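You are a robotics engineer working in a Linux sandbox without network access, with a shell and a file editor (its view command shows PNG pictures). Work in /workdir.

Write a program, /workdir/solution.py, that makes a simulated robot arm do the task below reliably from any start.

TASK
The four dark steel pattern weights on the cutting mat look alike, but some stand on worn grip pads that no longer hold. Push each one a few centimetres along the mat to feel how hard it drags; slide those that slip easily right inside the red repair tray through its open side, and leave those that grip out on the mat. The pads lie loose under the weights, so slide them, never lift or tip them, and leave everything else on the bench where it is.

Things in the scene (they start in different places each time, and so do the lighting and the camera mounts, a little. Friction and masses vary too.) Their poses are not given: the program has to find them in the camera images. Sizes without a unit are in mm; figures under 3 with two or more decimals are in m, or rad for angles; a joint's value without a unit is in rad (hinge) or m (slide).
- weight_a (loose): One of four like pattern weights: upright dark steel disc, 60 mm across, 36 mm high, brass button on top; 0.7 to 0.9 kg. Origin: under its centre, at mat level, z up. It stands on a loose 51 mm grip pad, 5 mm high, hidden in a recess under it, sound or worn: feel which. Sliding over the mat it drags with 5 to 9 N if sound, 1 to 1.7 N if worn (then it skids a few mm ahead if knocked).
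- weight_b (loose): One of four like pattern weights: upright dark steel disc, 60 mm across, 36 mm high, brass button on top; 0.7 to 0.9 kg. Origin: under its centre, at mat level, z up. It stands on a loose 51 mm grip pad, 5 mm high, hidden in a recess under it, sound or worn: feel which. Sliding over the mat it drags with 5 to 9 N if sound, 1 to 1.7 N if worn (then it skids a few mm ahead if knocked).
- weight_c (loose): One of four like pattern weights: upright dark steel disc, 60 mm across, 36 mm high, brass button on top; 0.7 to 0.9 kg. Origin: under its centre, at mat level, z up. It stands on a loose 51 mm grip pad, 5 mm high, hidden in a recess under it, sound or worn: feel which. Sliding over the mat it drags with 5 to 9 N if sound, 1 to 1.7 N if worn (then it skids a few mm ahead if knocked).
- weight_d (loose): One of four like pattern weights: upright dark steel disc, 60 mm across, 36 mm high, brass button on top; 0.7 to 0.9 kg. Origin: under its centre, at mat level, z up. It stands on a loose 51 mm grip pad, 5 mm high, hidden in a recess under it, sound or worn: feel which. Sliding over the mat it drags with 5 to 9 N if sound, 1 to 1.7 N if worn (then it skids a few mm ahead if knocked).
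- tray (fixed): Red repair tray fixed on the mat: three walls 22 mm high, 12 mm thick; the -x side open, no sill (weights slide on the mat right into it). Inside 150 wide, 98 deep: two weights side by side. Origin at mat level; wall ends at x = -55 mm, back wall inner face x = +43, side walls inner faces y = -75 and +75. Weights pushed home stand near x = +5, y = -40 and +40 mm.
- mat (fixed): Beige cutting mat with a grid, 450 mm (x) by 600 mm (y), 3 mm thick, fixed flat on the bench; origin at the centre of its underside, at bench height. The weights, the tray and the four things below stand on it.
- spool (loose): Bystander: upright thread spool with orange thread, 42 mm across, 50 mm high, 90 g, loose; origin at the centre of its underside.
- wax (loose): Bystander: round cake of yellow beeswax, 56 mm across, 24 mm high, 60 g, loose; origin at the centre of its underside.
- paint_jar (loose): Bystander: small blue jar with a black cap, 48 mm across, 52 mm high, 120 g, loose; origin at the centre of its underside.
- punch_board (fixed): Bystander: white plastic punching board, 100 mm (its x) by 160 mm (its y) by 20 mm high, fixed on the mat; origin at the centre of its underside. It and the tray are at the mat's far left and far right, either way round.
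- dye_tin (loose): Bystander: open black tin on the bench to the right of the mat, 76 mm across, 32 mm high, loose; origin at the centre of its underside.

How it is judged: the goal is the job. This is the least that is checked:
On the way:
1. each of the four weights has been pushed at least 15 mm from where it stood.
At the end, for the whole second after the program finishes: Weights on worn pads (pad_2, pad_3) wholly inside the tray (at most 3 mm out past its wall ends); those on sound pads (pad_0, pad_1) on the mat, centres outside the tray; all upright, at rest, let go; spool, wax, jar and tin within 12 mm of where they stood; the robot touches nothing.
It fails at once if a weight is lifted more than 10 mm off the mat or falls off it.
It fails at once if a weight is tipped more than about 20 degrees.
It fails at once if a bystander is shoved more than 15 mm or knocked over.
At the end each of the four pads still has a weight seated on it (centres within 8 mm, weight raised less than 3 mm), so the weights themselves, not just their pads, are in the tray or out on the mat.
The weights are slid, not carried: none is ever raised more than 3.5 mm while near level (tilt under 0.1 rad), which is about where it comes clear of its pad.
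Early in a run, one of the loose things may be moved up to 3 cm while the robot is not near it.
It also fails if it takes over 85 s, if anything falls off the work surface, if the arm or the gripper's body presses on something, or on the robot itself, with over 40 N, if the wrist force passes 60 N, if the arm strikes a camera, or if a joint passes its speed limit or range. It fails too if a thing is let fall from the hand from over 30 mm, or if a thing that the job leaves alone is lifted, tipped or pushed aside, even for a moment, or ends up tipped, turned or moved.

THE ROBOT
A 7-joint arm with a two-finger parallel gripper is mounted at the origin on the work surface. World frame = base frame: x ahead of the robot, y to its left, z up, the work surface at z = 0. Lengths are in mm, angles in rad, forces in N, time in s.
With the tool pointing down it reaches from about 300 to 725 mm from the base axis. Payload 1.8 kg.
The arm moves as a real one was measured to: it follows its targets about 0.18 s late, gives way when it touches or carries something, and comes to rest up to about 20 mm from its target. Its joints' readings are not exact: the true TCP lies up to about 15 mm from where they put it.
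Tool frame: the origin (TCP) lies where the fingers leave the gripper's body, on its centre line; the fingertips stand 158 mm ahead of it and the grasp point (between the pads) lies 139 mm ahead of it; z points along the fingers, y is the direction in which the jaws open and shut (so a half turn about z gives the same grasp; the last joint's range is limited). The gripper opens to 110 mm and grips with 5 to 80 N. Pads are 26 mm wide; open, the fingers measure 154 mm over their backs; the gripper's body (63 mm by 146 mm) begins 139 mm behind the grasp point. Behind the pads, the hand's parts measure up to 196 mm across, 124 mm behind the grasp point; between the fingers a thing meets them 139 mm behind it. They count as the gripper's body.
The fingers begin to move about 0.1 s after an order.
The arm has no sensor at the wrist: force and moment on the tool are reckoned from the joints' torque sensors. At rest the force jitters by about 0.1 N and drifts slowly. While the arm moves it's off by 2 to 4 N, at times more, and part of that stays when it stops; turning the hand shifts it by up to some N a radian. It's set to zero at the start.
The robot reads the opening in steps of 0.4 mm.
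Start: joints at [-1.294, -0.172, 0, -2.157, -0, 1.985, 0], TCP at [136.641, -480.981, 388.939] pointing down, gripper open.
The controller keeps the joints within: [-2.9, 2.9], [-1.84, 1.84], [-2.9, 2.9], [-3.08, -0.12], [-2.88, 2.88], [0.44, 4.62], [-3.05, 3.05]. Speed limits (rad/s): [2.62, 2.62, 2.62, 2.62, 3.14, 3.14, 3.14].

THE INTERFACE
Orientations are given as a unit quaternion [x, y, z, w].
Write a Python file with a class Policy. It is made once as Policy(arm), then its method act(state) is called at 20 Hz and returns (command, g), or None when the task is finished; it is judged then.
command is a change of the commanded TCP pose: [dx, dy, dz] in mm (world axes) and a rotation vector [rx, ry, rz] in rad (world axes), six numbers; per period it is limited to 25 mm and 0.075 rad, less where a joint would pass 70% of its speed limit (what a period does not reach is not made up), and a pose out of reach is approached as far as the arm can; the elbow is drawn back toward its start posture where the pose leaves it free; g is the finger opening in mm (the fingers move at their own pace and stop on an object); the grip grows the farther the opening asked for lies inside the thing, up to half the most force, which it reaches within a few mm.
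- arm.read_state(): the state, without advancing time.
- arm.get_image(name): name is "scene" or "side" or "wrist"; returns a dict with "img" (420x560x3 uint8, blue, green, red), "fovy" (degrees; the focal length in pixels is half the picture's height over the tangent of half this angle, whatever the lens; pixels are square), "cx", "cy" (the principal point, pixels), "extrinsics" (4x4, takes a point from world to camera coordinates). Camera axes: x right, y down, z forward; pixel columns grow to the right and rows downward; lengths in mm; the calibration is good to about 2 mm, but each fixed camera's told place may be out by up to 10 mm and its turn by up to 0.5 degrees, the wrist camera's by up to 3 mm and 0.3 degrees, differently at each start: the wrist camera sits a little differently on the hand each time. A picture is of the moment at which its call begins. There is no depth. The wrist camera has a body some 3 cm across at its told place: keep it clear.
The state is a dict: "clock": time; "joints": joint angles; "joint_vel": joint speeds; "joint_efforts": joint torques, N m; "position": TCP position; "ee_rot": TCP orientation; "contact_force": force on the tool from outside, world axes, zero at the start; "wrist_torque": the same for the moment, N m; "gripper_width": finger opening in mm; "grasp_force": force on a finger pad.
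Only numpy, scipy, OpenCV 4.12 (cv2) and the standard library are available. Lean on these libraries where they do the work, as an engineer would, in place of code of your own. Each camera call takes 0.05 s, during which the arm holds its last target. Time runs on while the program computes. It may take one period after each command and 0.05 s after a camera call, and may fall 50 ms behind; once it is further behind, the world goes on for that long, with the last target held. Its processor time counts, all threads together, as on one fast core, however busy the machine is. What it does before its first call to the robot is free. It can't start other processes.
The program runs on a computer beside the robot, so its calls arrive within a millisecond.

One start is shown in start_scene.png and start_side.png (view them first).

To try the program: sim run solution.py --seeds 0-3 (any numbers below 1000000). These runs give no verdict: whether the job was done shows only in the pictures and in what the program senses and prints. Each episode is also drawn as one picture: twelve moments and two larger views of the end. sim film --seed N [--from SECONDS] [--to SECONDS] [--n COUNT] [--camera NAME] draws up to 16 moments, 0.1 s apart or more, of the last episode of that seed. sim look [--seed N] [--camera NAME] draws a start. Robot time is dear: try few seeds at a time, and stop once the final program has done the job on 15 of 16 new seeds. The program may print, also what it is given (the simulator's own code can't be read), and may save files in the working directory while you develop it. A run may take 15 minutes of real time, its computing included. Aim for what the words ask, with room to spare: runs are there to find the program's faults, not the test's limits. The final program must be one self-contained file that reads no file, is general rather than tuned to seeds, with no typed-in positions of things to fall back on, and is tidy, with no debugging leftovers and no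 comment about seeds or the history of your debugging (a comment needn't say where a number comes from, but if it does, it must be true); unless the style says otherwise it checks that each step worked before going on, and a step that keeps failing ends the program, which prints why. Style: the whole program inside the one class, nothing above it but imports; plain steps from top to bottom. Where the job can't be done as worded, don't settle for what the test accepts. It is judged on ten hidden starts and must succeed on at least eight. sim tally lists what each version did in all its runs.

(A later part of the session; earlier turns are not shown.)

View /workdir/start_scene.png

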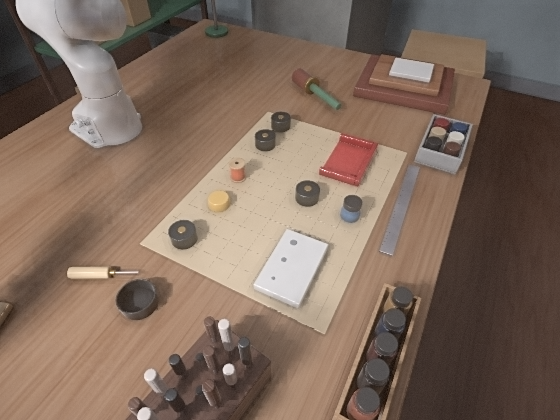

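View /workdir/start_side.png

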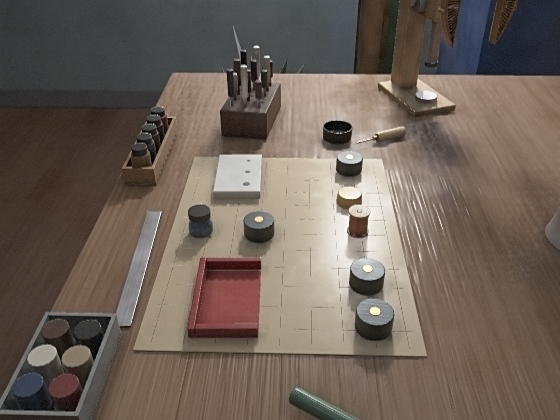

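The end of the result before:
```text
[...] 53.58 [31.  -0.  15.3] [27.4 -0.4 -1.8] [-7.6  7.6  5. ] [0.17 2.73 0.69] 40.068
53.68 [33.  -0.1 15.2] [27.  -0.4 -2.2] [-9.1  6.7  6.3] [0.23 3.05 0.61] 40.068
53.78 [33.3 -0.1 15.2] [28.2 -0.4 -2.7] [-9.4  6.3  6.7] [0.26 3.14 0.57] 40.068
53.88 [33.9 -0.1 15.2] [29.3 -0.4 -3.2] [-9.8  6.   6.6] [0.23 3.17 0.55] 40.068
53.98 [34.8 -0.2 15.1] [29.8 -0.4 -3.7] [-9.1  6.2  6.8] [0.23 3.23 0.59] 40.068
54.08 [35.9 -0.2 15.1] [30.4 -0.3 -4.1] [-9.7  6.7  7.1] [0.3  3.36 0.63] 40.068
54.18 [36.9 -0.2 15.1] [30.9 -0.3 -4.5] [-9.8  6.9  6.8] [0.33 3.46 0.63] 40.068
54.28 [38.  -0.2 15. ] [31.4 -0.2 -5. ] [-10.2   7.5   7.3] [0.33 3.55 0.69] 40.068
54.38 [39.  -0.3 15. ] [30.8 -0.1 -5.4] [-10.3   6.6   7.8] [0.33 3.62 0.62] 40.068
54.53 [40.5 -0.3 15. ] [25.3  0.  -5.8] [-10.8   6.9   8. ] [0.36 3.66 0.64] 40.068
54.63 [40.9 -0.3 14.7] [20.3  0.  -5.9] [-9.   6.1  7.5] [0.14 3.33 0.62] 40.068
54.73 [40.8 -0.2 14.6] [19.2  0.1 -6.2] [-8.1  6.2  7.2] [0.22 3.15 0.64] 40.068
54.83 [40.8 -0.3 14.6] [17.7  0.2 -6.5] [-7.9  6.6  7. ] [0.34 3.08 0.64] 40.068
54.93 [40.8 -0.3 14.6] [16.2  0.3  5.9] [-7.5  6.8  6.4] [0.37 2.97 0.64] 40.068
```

```bash
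cd /workdir; cat > dev/fk.py <<'E'
import numpy as np
def fk(q):
    a=[0,0,0,.0825,-.0825,0,.088];d=[.333,0,.316,0,.384,0,0];al=[0,-1,1,1,-1,1,1]
    T=np.eye(4);F=[]
    for i in range(7):
        A=al[i]*np.pi/2;c,s=np.cos(q[i]),np.sin(q[i]);ca,sa=np.cos(A),np.sin(A)
        T=T@np.array([[c,-s,0,a[i]],[s*ca,c*ca,-sa,-d[i]*sa],[s*sa,c*sa,ca,d[i]*ca],[0,0,0,1]]);F.append(T)
    return F
E
cat > dev/ps.py <<'E'
import sys,pickle,numpy as np
sys.path.insert(0,'dev');from fk import fk
from scipy.spatial.transform import Rotation as R
np.set_printoptions(precision=2,suppress=True,linewidth=200)
log,looks,ev=pickle.load(open('dev/run_%s.pkl'%sys.argv[1],'rb'))
st=log[200][0];T=fk(st['joints'])[-1];print(np.linalg.inv(T)@np.r_[st['position']/1000,1]*1000)
F=[e for e in ev if e[0]=='slide_home']
for a,b in zip(F[::2],F[1::2]):
    print(a)
    for i in range(a[3]-45,b[3]+20,3):
        st,tg,tr=log[i]; Rz=R.from_euler('z',-tg[3]); tip=st['position']+158*R.from_quat(st['ee_rot']).as_matrix()[:,2]
        print('%.2f'%st['clock'],tip.round(1),'%.2f'%tg[3],Rz.apply(tg[:3]-tip).round(1),Rz.apply(st['contact_force']).round(1),Rz.apply(st['wrist_torque']),st['joint_efforts'][4:])
for st,im,m,pl,lv in looks:
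    Rr=R.from_quat(st['ee_rot']);tip=st['position']+158*Rr.as_matrix()[:,2]
    if tip[2]<40:
        w=min([Rr.inv().apply(np.r_[p-tip[:2],0])[:2] for n,p in pl.items() if n[:2]=='we'],key=np.linalg.norm);print('%.1f'%st['clock'],w,pl['tray'],'tray' in m)
E
python3 dev/ps.py 36941
```

```text
[  -0.     0.   190.5 1000. ]
('slide_home', 'in', 20.15, 387, ('weight 2',))
17.90 [434.  175.6  10.9] -1.21 [ 5.6 -3.5  2.9] [-2.3  1.4  0.5] [0.12 0.07 0.04] [ 0.41  1.9  -0.3 ]
18.05 [434.6 173.   12.8] -1.21 [ 8.1 -3.1  0.9] [-2.3  0.8 -0.5] [0.11 0.16 0.01] [ 0.34  1.94 -0.46]
18.20 [435.3 167.7  14.1] -1.21 [ 8.  -2.  -0.3] [0.3 1.3 0.9] [ 0.08 -0.04  0.12] [ 0.5   1.79 -0.34]
18.35 [436.  162.   14.5] -1.21 [ 7.6 -0.7 -0.8] [-0.7  0.9  1.1] [ 0.06 -0.04  0.05] [ 0.52  1.88 -0.39]
18.50 [436.1 157.9  14.4] -1.21 [ 8.8  0.7 -0.6] [-3.3 -0.3  0.7] [-0.04  0.67 -0.07] [ 0.47  2.1  -0.52]
18.65 [436.4 155.4  14.3] -1.21 [11.4  1.3 -0.6] [-3.5  0.8  0.8] [-0.05  0.92  0.07] [ 0.64  1.99 -0.41]
18.80 [437.7 151.6  14.3] -1.21 [12.5  1.4 -0.6] [-3.2  2.2 -0.7] [0.14 1.01 0.18] [ 0.7   1.96 -0.27]
18.95 [439.9 145.   14.3] -1.21 [10.7  1.6 -0.6] [-1.5  1.2  0. ] [0.11 0.84 0.1 ] [ 0.7   2.05 -0.34]
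19.10 [442.4 137.1  14.3] -1.21 [ 7.   2.  -0.6] [-2.4  1.5 -0.3] [0.15 0.86 0.1 ] [ 0.68  2.11 -0.34]
19.25 [444.5 130.3  14.3] -1.21 [ 0.5  2.5 -0.6] [-2.7  1.7  0.6] [0.15 0.75 0.09] [ 0.71  2.05 -0.31]
19.40 [445.4 127.2  14.3] -1.21 [-2.8  2.7 -0.6] [-1.9  3.2 -0.7] [0.21 0.77 0.24] [ 0.75  1.94 -0.19]
19.55 [445.4 127.1  14.3] -1.21 [-2.9  2.7 -0.6] [-2.   2.9 -0.7] [0.23 0.78 0.22] [ 0.74  2.01 -0.17]
19.70 [445.4 127.1  14.3] -1.21 [-2.9  2.7 -0.6] [-2.   2.5 -0.5] [0.19 0.79 0.19] [ 0.69  2.09 -0.2 ]
19.85 [445.4 127.1  14.3] -1.21 [-2.9  2.7 -0.6] [-1.7  2.4 -0.7] [0.22 0.74 0.18] [ 0.66  2.13 -0.19]
20.00 [445.4 127.3  14.4] -1.21 [-2.8  2.7 -0.6] [-1.1  2.3 -0.8] [0.14 0.54 0.18] [ 0.65  2.14 -0.15]
20.15 [445.5 127.4  14.4] -1.15 [-1.3  0.5  1.3] [-0.6  1.9 -0.9] [0.08 0.4  0.16] [ 0.62  2.22 -0.11]
20.35 [445.5 127.8  14.5] -0.97 [ 4.2 -6.3  4.3] [-2.3  0.8 -1.3] [-0.16  0.67  0.04] [ 0.41  2.16 -0.71]
20.50 [444.2 127.3  14.3] -0.85 [15.5 -9.2  4.4] [-2.9  1.6  0.8] [-0.11  0.97  0.09] [ 0.88  2.15 -0.44]
20.65 [445.5 121.   14.6] -0.82 [22.5 -5.4  4.1] [-1.6  2.5  0.9] [0.02 0.62 0.19] [ 1.1   1.9  -0.14]
20.85 [452.6 104.2  16.4] -0.82 [17.9  4.2  2.4] [-2.1  2.9 -3.6] [0.16 0.74 0.21] [ 0.84  2.15 -0.12]
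21.00 [459.1  95.3  19.8] -0.83 [19.6  8.8 -1. ] [-2.5  4.2 -2.2] [0.08 0.71 0.37] [ 1.03  1.97 -0.07]
21.15 [467.4  88.8  22.7] -0.89 [20.8 12.4 -4. ] [-1.9  2.7 -3.6] [-0.02  0.86  0.27] [ 1.06  2.31 -0.1 ]
21.30 [479.4  81.6  23.4] -0.98 [18.5 14.4 -4.6] [-4.6  3.4 -1. ] [-0.11  0.73  0.3 ] [1.44 2.1  0.92]
21.50 [497.6  72.6  23.1] -1.01 [13.9  6.1 -4.3] [-4.2  2.1  1.3] [-0.23  0.64  0.18] [1.33 2.04 0.62]
21.65 [507.6  67.4  22.7] -1.04 [17.3  2.5 -4. ] [-4.3  1.1  1.7] [-0.28  0.97  0.11] [1.18 2.27 0.52]
21.80 [516.8  60.2  22.5] -1.10 [19.1  2.6 -3.8] [-4.6  2.7  1.8] [-0.12  1.02  0.26] [1.22 1.98 0.72]
21.95 [526.7  50.5  22.4] -1.19 [18.5  2.8 -3.7] [-3.6 -0.2  0.5] [-0.16  1.12  0.03] [0.98 2.35 0.56]
22.15 [538.6  37.6  22. ] -1.21 [14.7 -3.5 -3.3] [-4.4  1.3  2.9] [-0.13  1.    0.11] [1.1  1.91 0.57]
22.30 [544.5  29.7  21.6] -1.21 [17.6 -8.5 -2.8] [-4.9  1.4  4.4] [0.01 1.14 0.1 ] [1.04 1.79 0.46]
22.45 [548.4  18.7  21.5] -1.21 [ 18.4 -10.9  -2.7] [-4.7  1.3  3.1] [0.3  1.19 0.04] [0.87 1.94 0.1 ]
22.65 [550.9   0.8  21.3] -1.21 [ 12.9 -10.   -2.5] [-5.   2.1  4.1] [0.42 1.02 0.07] [ 0.74  1.81 -0.35]
22.80 [551.4 -10.3  21.2] -1.21 [14.4 -9.1 -2.4] [-4.7  3.2  4.3] [0.51 1.08 0.15] [ 0.88  1.7  -0.31]
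22.95 [550.9 -21.3  20.7] -1.21 [16.5 -7.3 -2. ] [-6.   3.8  4.6] [0.53 1.07 0.18] [ 0.94  1.73 -0.28]
23.10 [550.5 -34.5  19.7] -1.21 [16.5 -4.7 -1. ] [-5.7  2.6  4.5] [0.44 1.08 0.11] [ 0.93  1.87 -0.35]
23.30 [551.5 -52.3  19.1] -1.20 [11.7 -1.8 -0.4] [-3.9  2.3  5.1] [0.3  0.93 0.12] [ 0.98  1.66 -0.28]
23.45 [552.8 -62.7  18.7] -1.19 [13.8 -1.6  0.1] [-5.3  2.9  3.9] [0.3  1.2  0.17] [ 0.96  1.78 -0.3 ]
23.60 [554.3 -72.7  18.5] -1.19 [16.2 -1.7  0.3] [-5.6  2.4  3.5] [0.28 1.27 0.11] [ 0.97  1.94 -0.31]
23.75 [556.4 -84.9  18.5] -1.18 [16.3 -1.8  0.2] [-4.6  2.   3.3] [0.26 1.21 0.11] [ 0.95  1.96 -0.32]
23.95 [ 559.7 -102.    18.6] -1.15 [10.8 -3.3  0.2] [-4.6  3.2  2.8] [0.34 1.16 0.19] [ 0.97  1.92 -0.21]
24.10 [ 561.4 -112.5   18.4] -1.06 [12.2 -5.9  0.4] [-3.9  0.9  3.2] [ 0.39  1.15 -0.01] [ 0.74  2.17 -0.61]
24.25 [ 561.7 -122.6   18.3] -0.97 [15.4 -4.9  0.4] [-5.3  2.8  5. ] [0.39 1.1  0.09] [ 0.69  2.03 -0.41]
24.40 [ 562.5 -134.2   18.4] -0.85 [16.9 -5.4  0.3] [-5.4  4.1  2. ] [0.5  1.23 0.17] [ 0.38  2.46 -0.33]
24.60 [ 565.9 -148.7   18.3] -0.67 [ 9.7 -7.6  0.4] [-2.4  4.5  3.5] [0.38 1.01 0.28] [ 0.06  2.14 -0.36]
24.75 [ 566.8 -157.2   17.5] -0.48 [ 4.9 -9.2  1.3] [-2.3  6.1  3. ] [0.52 0.99 0.35] [-0.22  2.31 -0.2 ]
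24.90 [ 566.9 -166.6   16.5] -0.29 [ 4.6 -7.3  2.2] [0.  6.5 3.1] [0.58 0.67 0.47] [-0.09  2.06 -0.07]
25.10 [ 567.4 -177.8   16.1] -0.18 [10.  -1.9  2.7] [0.7 8.2 1.6] [0.42 0.74 0.71] [0.25 2.31 0.55]
25.25 [ 570.2 -183.6   16. ] -0.11 [13.8 -1.   2.8] [-1.9  8.5  2.5] [0.39 0.94 0.68] [0.15 2.71 0.21]
25.40 [ 575.7 -187.7   16.2] -0.01 [14.9 -3.5  2.5] [-1.4  6.2  0.3] [0.27 0.87 0.49] [0.19 2.81 0.03]
25.55 [ 584.1 -191.5   16.4] 0.12 [13.  -5.6  2.4] [ 0.9  6.3 -1.5] [0.35 0.82 0.59] [0.2  2.83 0.05]
25.70 [ 593.3 -195.4   16.4] 0.18 [12.3 -3.4  2.3] [ 3.7  9.1 -0.3] [0.36 0.6  0.89] [0.31 2.48 0.49]
25.90 [ 605.3 -198.8   16.6] 0.23 [ 9.8 -0.   2.1] [ 0.3  9.  -1. ] [0.37 0.73 0.78] [0.23 3.03 0.35]
26.05 [ 612.7 -199.2   16.8] 0.30 [11.4 -0.1  1.9] [ 1.8  5.6 -1.3] [0.28 0.72 0.54] [0.25 2.71 0.01]
26.20 [ 621.  -198.8   17.1] 0.34 [12.1  2.1  1.6] [ 2.2  8.8 -2.2] [0.2  0.67 0.84] [0.35 2.91 0.35]
26.35 [ 629.8 -197.    17.1] 0.31 [11.4  6.4  1.6] [ 2.5  7.2 -1.6] [0.11 0.65 0.72] [0.33 2.66 0.35]
26.50 [ 637.6 -193.6   17.3] 0.25 [ 9.8 10.7  1.4] [ 0.9  6.5 -2.9] [-0.05  0.75  0.67] [0.86 2.9  1.1 ]
26.65 [ 644.7 -187.6   17.6] 0.17 [ 7.4 12.8  1.2] [ 0.9  5.6 -0.1] [-0.17  0.4   0.59] [1.19 2.25 1.14]
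26.80 [ 650.5 -180.2   17.6] 0.17 [0.4 6.5 1.1] [ 1.4  5.3 -0.8] [-0.17  0.42  0.55] [1.55 2.28 0.85]
26.95 [ 654.2 -174.2   17.9] 0.17 [-4.3  1.3  0.9] [ 1.6  6.4 -3.5] [-0.07  0.49  0.61] [1.75 2.7  0.98]
27.10 [ 654.7 -173.    17.9] 0.17 [-5.   0.2  0.8] [ 2.3  6.4 -1.9] [0.03 0.29 0.6 ] [1.65 2.52 1.03]
27.25 [ 654.7 -173.    17.9] 0.17 [-4.9  0.1  0.9] [ 2.2  6.4 -2.1] [0.21 0.3  0.59] [1.52 2.59 1.03]
27.40 [ 654.6 -172.9   17.8] 0.17 [-4.9  0.   0.9] [ 2.   7.3 -2.2] [0.31 0.4  0.67] [1.52 2.7  1.07]
27.60 [ 654.6 -172.8   17.7] 0.17 [-8.1 -0.   1. ] [ 1.3  7.3 -1.5] [0.42 0.46 0.64] [1.48 2.68 1.07]
27.75 [ 654.4 -173.    17.6] 0.17 [-16.5   0.1   1.1] [ 1.9  8.2 -0.6] [0.54 0.31 0.68] [1.41 2.69 1.09]
27.90 [ 650.1 -174.4   17.3] 0.17 [-13.2   0.7   1.5] [ 4.6  8.  -1.7] [ 0.28 -0.    0.73] [1.46 3.07 1.09]
28.05 [ 642.9 -177.1   18.4] 0.17 [-5.6  2.2 13.1] [ 4.5  6.3 -0.2] [ 0.18 -0.07  0.62] [1.45 2.81 0.89]
28.20 [ 639.9 -177.9   22.6] 0.17 [-2.6  2.5 55.7] [ 4.6  7.5 -3. ] [0.3  0.11 0.72] [1.5  2.39 0.9 ]
28.35 [ 640.5 -178.3   43.9] 0.17 [-3.   3.  59.8] [ 4.3  6.4 -1.6] [ 0.21 -0.12  0.61] [1.41 1.91 0.77]
28.50 [ 638.9 -178.4   85.7] 0.17 [-4.5  8.6 30.1] [3.4 7.  0.5] [ 0.23 -0.01  0.64] [1.31 1.96 0.78]
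('slide_home', 'in', 38.975, 746, ('weight 4',))
36.67 [644.3  12.6  15.9] -1.99 [10.6  0.1 -0.7] [-0.7 -2.  -0.4] [ 0.01  0.9  -0.13] [ 0.89  3.44 -0.52]
36.83 [642.    6.7  15.8] -1.99 [ 9.4 -0.2 -0.6] [-1.3 -2.2  0.2] [-0.03  0.84 -0.18] [ 0.93  3.39 -0.58]
36.98 [639.4   0.1  15.8] -1.99 [ 6.8 -0.6 -0.6] [-1.1 -2.4  1.2] [-0.03  0.74 -0.18] [ 0.97  3.42 -0.58]
37.12 [637.   -5.9  15.8] -1.99 [ 0.9 -0.7 -0.6] [-1.5 -1.9  0.2] [ 0.03  0.81 -0.18] [ 0.95  3.37 -0.56]
37.27 [635.3  -9.2  15.8] -1.99 [-2.7 -0.5 -0.6] [-1.2 -1.8 -0.4] [ 0.12  0.79 -0.13] [ 0.94  3.36 -0.55]
37.42 [635.1  -9.4  15.7] -1.99 [-3.  -0.5 -0.5] [-1.5 -1.4 -0.5] [ 0.13  0.79 -0.13] [ 0.92  3.24 -0.54]
37.58 [635.1  -9.4  15.7] -1.99 [-3.  -0.5 -0.5] [-1.4 -1.5 -0.5] [ 0.16  0.78 -0.14] [ 0.88  3.31 -0.51]
37.73 [635.1  -9.4  15.7] -1.99 [-3.  -0.5 -0.5] [-1.5 -1.4 -0.5] [ 0.17  0.78 -0.14] [ 0.86  3.29 -0.5 ]
37.88 [635.1  -9.4  15.7] -1.99 [-3.  -0.5 -0.5] [-1.3 -1.5 -0.6] [ 0.17  0.73 -0.14] [ 0.89  3.31 -0.5 ]
38.02 [635.1  -9.2  15.7] -1.99 [-2.3 -0.4 -0.5] [-1.1 -1.3 -0.7] [ 0.22  0.58 -0.13] [ 0.85  3.31 -0.49]
38.23 [635.1  -9.2  15.7] -1.99 [ 2.1 -0.2 -0.5] [-0.9 -1.  -0.8] [ 0.26  0.51 -0.13] [ 0.83  3.27 -0.47]
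38.38 [635.1  -9.2  15.5] -1.99 [ 6.9 -0.  -0.3] [-0.6 -0.5 -0.3] [ 0.28  0.5  -0.07] [ 0.88  3.18 -0.48]
38.52 [635.   -9.5  15.3] -1.99 [11.4  0.1 -0.1] [-2.  -1.2  0.3] [ 0.12  0.96 -0.1 ] [ 0.88  3.16 -0.52]
38.67 [634.2 -11.2  15.2] -1.99 [12.8  0.3 -0.1] [-3.4 -1.2  1.4] [ 0.08  1.02 -0.14] [ 0.95  3.04 -0.54]
38.83 [631.8 -16.2  15.2] -1.99 [ 7.2  0.5 -0.1] [-2.9 -2.1  1.6] [ 0.01  0.88 -0.2 ] [ 0.9   3.22 -0.59]
38.98 [629.2 -21.5  15.2] -1.99 [5.1 0.5 1.9] [-1.7 -1.1  1.5] [ 0.06  0.76 -0.09] [ 1.01  3.18 -0.52]
39.17 [627.6 -24.7  15.4] -1.98 [13.4 -0.2  4.8] [-3.2 -2.2  1. ] [ 0.08  0.88 -0.22] [ 0.94  3.23 -0.66]
39.33 [624.4 -30.5  15.8] -1.98 [19.3 -1.6  4.4] [-3.6 -1.9 -1.1] [ 0.12  0.92 -0.18] [ 0.93  3.33 -0.62]
39.48 [618.1 -43.1  15.8] -1.98 [17.7 -3.3  4.4] [-2.  -3.8 -1.3] [ 0.07  0.76 -0.32] [ 0.89  3.69 -0.73]
39.62 [610.5 -57.5  16.3] -1.95 [13.1 -6.7  3.8] [-1.6 -1.9 -1.4] [ 0.15  0.62 -0.2 ] [ 1.04  3.53 -0.62]
39.83 [600.7 -71.8  17.8] -1.86 [  7.  -10.    2.4] [-0.9 -2.2 -3.5] [ 0.33  0.68 -0.23] [ 0.86  3.63 -0.73]
39.98 [593.5 -77.1  18.8] -1.70 [  9.5 -12.8   1.4] [-1.1 -0.6 -1.9] [ 0.44  0.62 -0.11] [ 0.83  3.35 -0.72]
40.12 [583.5 -83.2  19.3] -1.52 [ 10.9 -13.1   0.9] [-3.  -0.9 -1.6] [ 0.41  0.52 -0.21] [ 0.44  3.47 -0.75]
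40.33 [569.7 -93.7  20. ] -1.39 [12.5 -4.4  0.2] [-2.2  0.  -2.8] [ 0.41  0.49 -0.08] [ 0.05  3.55 -0.67]
40.48 [ 562.9 -101.2   21. ] -1.26 [18.3 -2.5 -0.8] [-2.4  0.4 -2.2] [ 0.31  0.66 -0.01] [ 0.11  3.58 -0.45]
40.62 [ 559.6 -111.4   21.2] -1.08 [17.9 -5.5 -1. ] [-2.2  2.7 -0.7] [0.25 0.52 0.1 ] [-0.03  3.23 -0.5 ]
40.83 [ 556.4 -126.4   21.3] -0.97 [19.   0.2 -1.1] [-2.4  4.4 -0.9] [0.44 0.48 0.24] [-0.3   3.3  -0.27]
40.98 [ 554.9 -135.2   21.7] -0.88 [25.7  1.7 -1.5] [-1.1  3.5 -1.8] [0.31 0.66 0.25] [-0.24  3.23 -0.17]
41.12 [ 557.2 -145.9   23.7] -0.81 [28.9  1.8 -3.6] [-2.3  4.3 -1.6] [0.17 0.68 0.33] [-0.09  2.81 -0.09]
41.33 [ 567.5 -163.9   24.4] -0.73 [20.6 -0.2 -4.2] [-3.4  3.3 -0.8] [0.11 0.68 0.23] [-0.17  2.47 -0.09]
41.48 [ 575.1 -175.1   23.9] -0.65 [19.5 -3.2 -3.7] [-4.7  3.5  1.4] [0.18 0.79 0.17] [-0.19  2.53 -0.34]
41.62 [ 581.  -185.1   24. ] -0.59 [21.5 -2.8 -3.9] [-3.2  4.7  0.3] [0.25 0.89 0.32] [-0.14  2.56 -0.12]
41.77 [ 588.9 -196.    23.9] -0.50 [21.4 -3.4 -3.7] [-0.9  5.1  3.5] [0.19 0.61 0.43] [0.04 1.85 0.01]
41.98 [ 601.8 -209.4   23.5] -0.36 [ 8.4 -5.4 -3.3] [-0.7  5.9  2.7] [0.31 0.7  0.47] [-0.1   2.13 -0.13]
42.12 [ 608.1 -217.1   22.6] -0.20 [ 5.4 -6.4 -2.4] [-1.5  6.2  3. ] [0.44 0.87 0.43] [-0.08  2.49 -0.17]
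42.27 [ 611.9 -224.4   22.6] -0.10 [ 7.1 -4.8 -2.4] [-0.6  6.9  2.2] [0.52 0.85 0.53] [-0.07  2.55  0.09]
42.42 [ 615.9 -230.9   22.3] -0.04 [10.2 -2.5 -2.1] [-1.8  8.1  3.2] [0.52 0.92 0.62] [0.   2.7  0.22]
42.58 [ 621.2 -235.6   22.1] -0.02 [12.8 -0.6 -1.9] [-1.7  8.4  3.2] [0.47 1.07 0.71] [0.09 2.87 0.3 ]
42.77 [ 630.7 -239.1   22. ] -0.03 [12.   1.7 -1.9] [-2.9  5.1  2.9] [0.34 1.15 0.42] [0.09 2.93 0.04]
42.92 [ 637.5 -240.5   22. ] -0.01 [13.7  0.2 -1.9] [-2.7  7.4  3.4] [0.36 1.17 0.66] [0.37 2.96 0.44]
43.08 [ 646.2 -241.3   22.1] 0.10 [11.2 -5.8 -1.9] [-2.2  6.5  3.6] [0.4  1.17 0.53] [ 0.24  2.89 -0.05]
43.23 [ 655.7 -243.3   22. ] 0.16 [ 3.2 -5.7 -1.9] [-1.5  9.4  3.2] [0.59 1.05 0.7 ] [0.03 3.04 0.  ]
43.38 [ 662.8 -247.    20.8] 0.16 [-3.2 -0.9 -0.6] [0.3 7.7 3.9] [0.57 0.81 0.67] [0.16 2.59 0.27]
43.52 [ 665.4 -248.1   17.5] 0.16 [-5.6  0.6  2.6] [1.5 7.7 2.8] [0.53 0.89 0.71] [0.26 2.65 0.26]
43.67 [ 665.  -248.3   16. ] 0.16 [-5.3  0.7  4.2] [2.4 7.7 1. ] [0.52 0.57 0.68] [0.48 2.86 0.22]
43.83 [ 665.  -248.5   16. ] 0.16 [-5.2  0.9  4.2] [3.4 7.9 0.7] [0.69 0.45 0.67] [0.72 2.76 0.22]
43.98 [ 664.8 -248.7   15.9] 0.16 [-6.1  1.   4.3] [3.  8.2 1.1] [0.79 0.29 0.66] [0.97 2.76 0.28]
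44.17 [ 664.6 -249.    15.6] 0.16 [-14.5   1.3   4.5] [3.3 8.4 1. ] [0.84 0.2  0.65] [1.07 2.78 0.32]
44.33 [ 662.6 -250.4   15. ] 0.16 [-15.6   2.3   5.2] [ 5.   7.4 -0.8] [ 0.35 -0.11  0.64] [1.23 3.25 0.2 ]
44.48 [ 655.1 -255.7   14.6] 0.16 [-7.3  6.4  9.8] [4.1 7.  0.3] [ 0.16 -0.12  0.67] [1.34 3.34 0.23]
44.62 [ 650.4 -257.5   17.6] 0.16 [-2.4  7.5 45.1] [ 3.8  6.2 -3.7] [0.25 0.18 0.6 ] [1.43 3.57 0.15]
44.77 [ 653.5 -257.6   33.2] 0.16 [-5.4  8.  67.7] [ 3.2  6.8 -3.2] [ 0.2  -0.05  0.62] [1.39 2.26 0.17]
44.92 [ 652.5 -256.4   71.5] 0.15 [-6.1 10.6 39.4] [3.2 7.6 0.7] [ 0.22 -0.09  0.7 ] [1.23 1.97 0.26]
6.6 [46.81  2.98] [ 688.52 -208.34    0.16] True
9.6 [31.92 -1.81] [ 691.14 -210.75    0.16] True
16.3 [48.5   0.92] [ 689.67 -203.91    0.16] True
20.1 [32.94 -1.65] [ 689.67 -203.91    0.16] True
20.8 [32.9 -1.3] [ 690.84 -203.23    0.16] True
21.4 [31.76 -2.05] [ 691.14 -205.29    0.16] True
21.9 [31.57 -2.06] [ 691.68 -202.9     0.16] True
22.6 [31.43 -2.31] [ 691.04 -203.56    0.16] True
23.2 [31.39 -2.24] [ 695.41 -202.8     0.19] False
23.9 [31.36 -2.1 ] [ 693.31 -201.13    0.18] False
24.4 [31.32 -2.12] [ 691.95 -201.88    0.18] False
25.0 [31.73 -2.14] [ 689.85 -202.32    0.18] False
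25.8 [31.93 -2.57] [ 688.4  -203.34    0.17] False
27.5 [32.26 -2.94] [ 687.24 -204.36    0.18] False
34.2 [47.43  1.02] [ 695.24 -210.54    0.18] True
38.0 [32.89 -1.88] [ 695.89 -208.42    0.19] False
39.0 [32.74 -1.82] [ 695.46 -207.46    0.18] False
39.6 [32.73 -1.95] [ 694.5  -204.48    0.18] False
40.2 [32.65 -2.08] [ 693.99 -203.06    0.18] False
40.7 [32.68 -2.14] [ 692.69 -202.65    0.17] False
41.2 [31.95 -2.32] [ 691.12 -203.26    0.19] False
41.8 [31.64 -2.62] [ 688.73 -203.82    0.18] False
42.6 [31.55 -2.91] [ 685.96 -204.52    0.16] False
44.0 [32.53 -2.95] [ 685.96 -205.28    0.16] False
50.6 [46.29 -4.06] [ 688.26 -205.3     0.16] True
54.4 [31.5  -2.57] [ 688.77 -206.2     0.16] True
```

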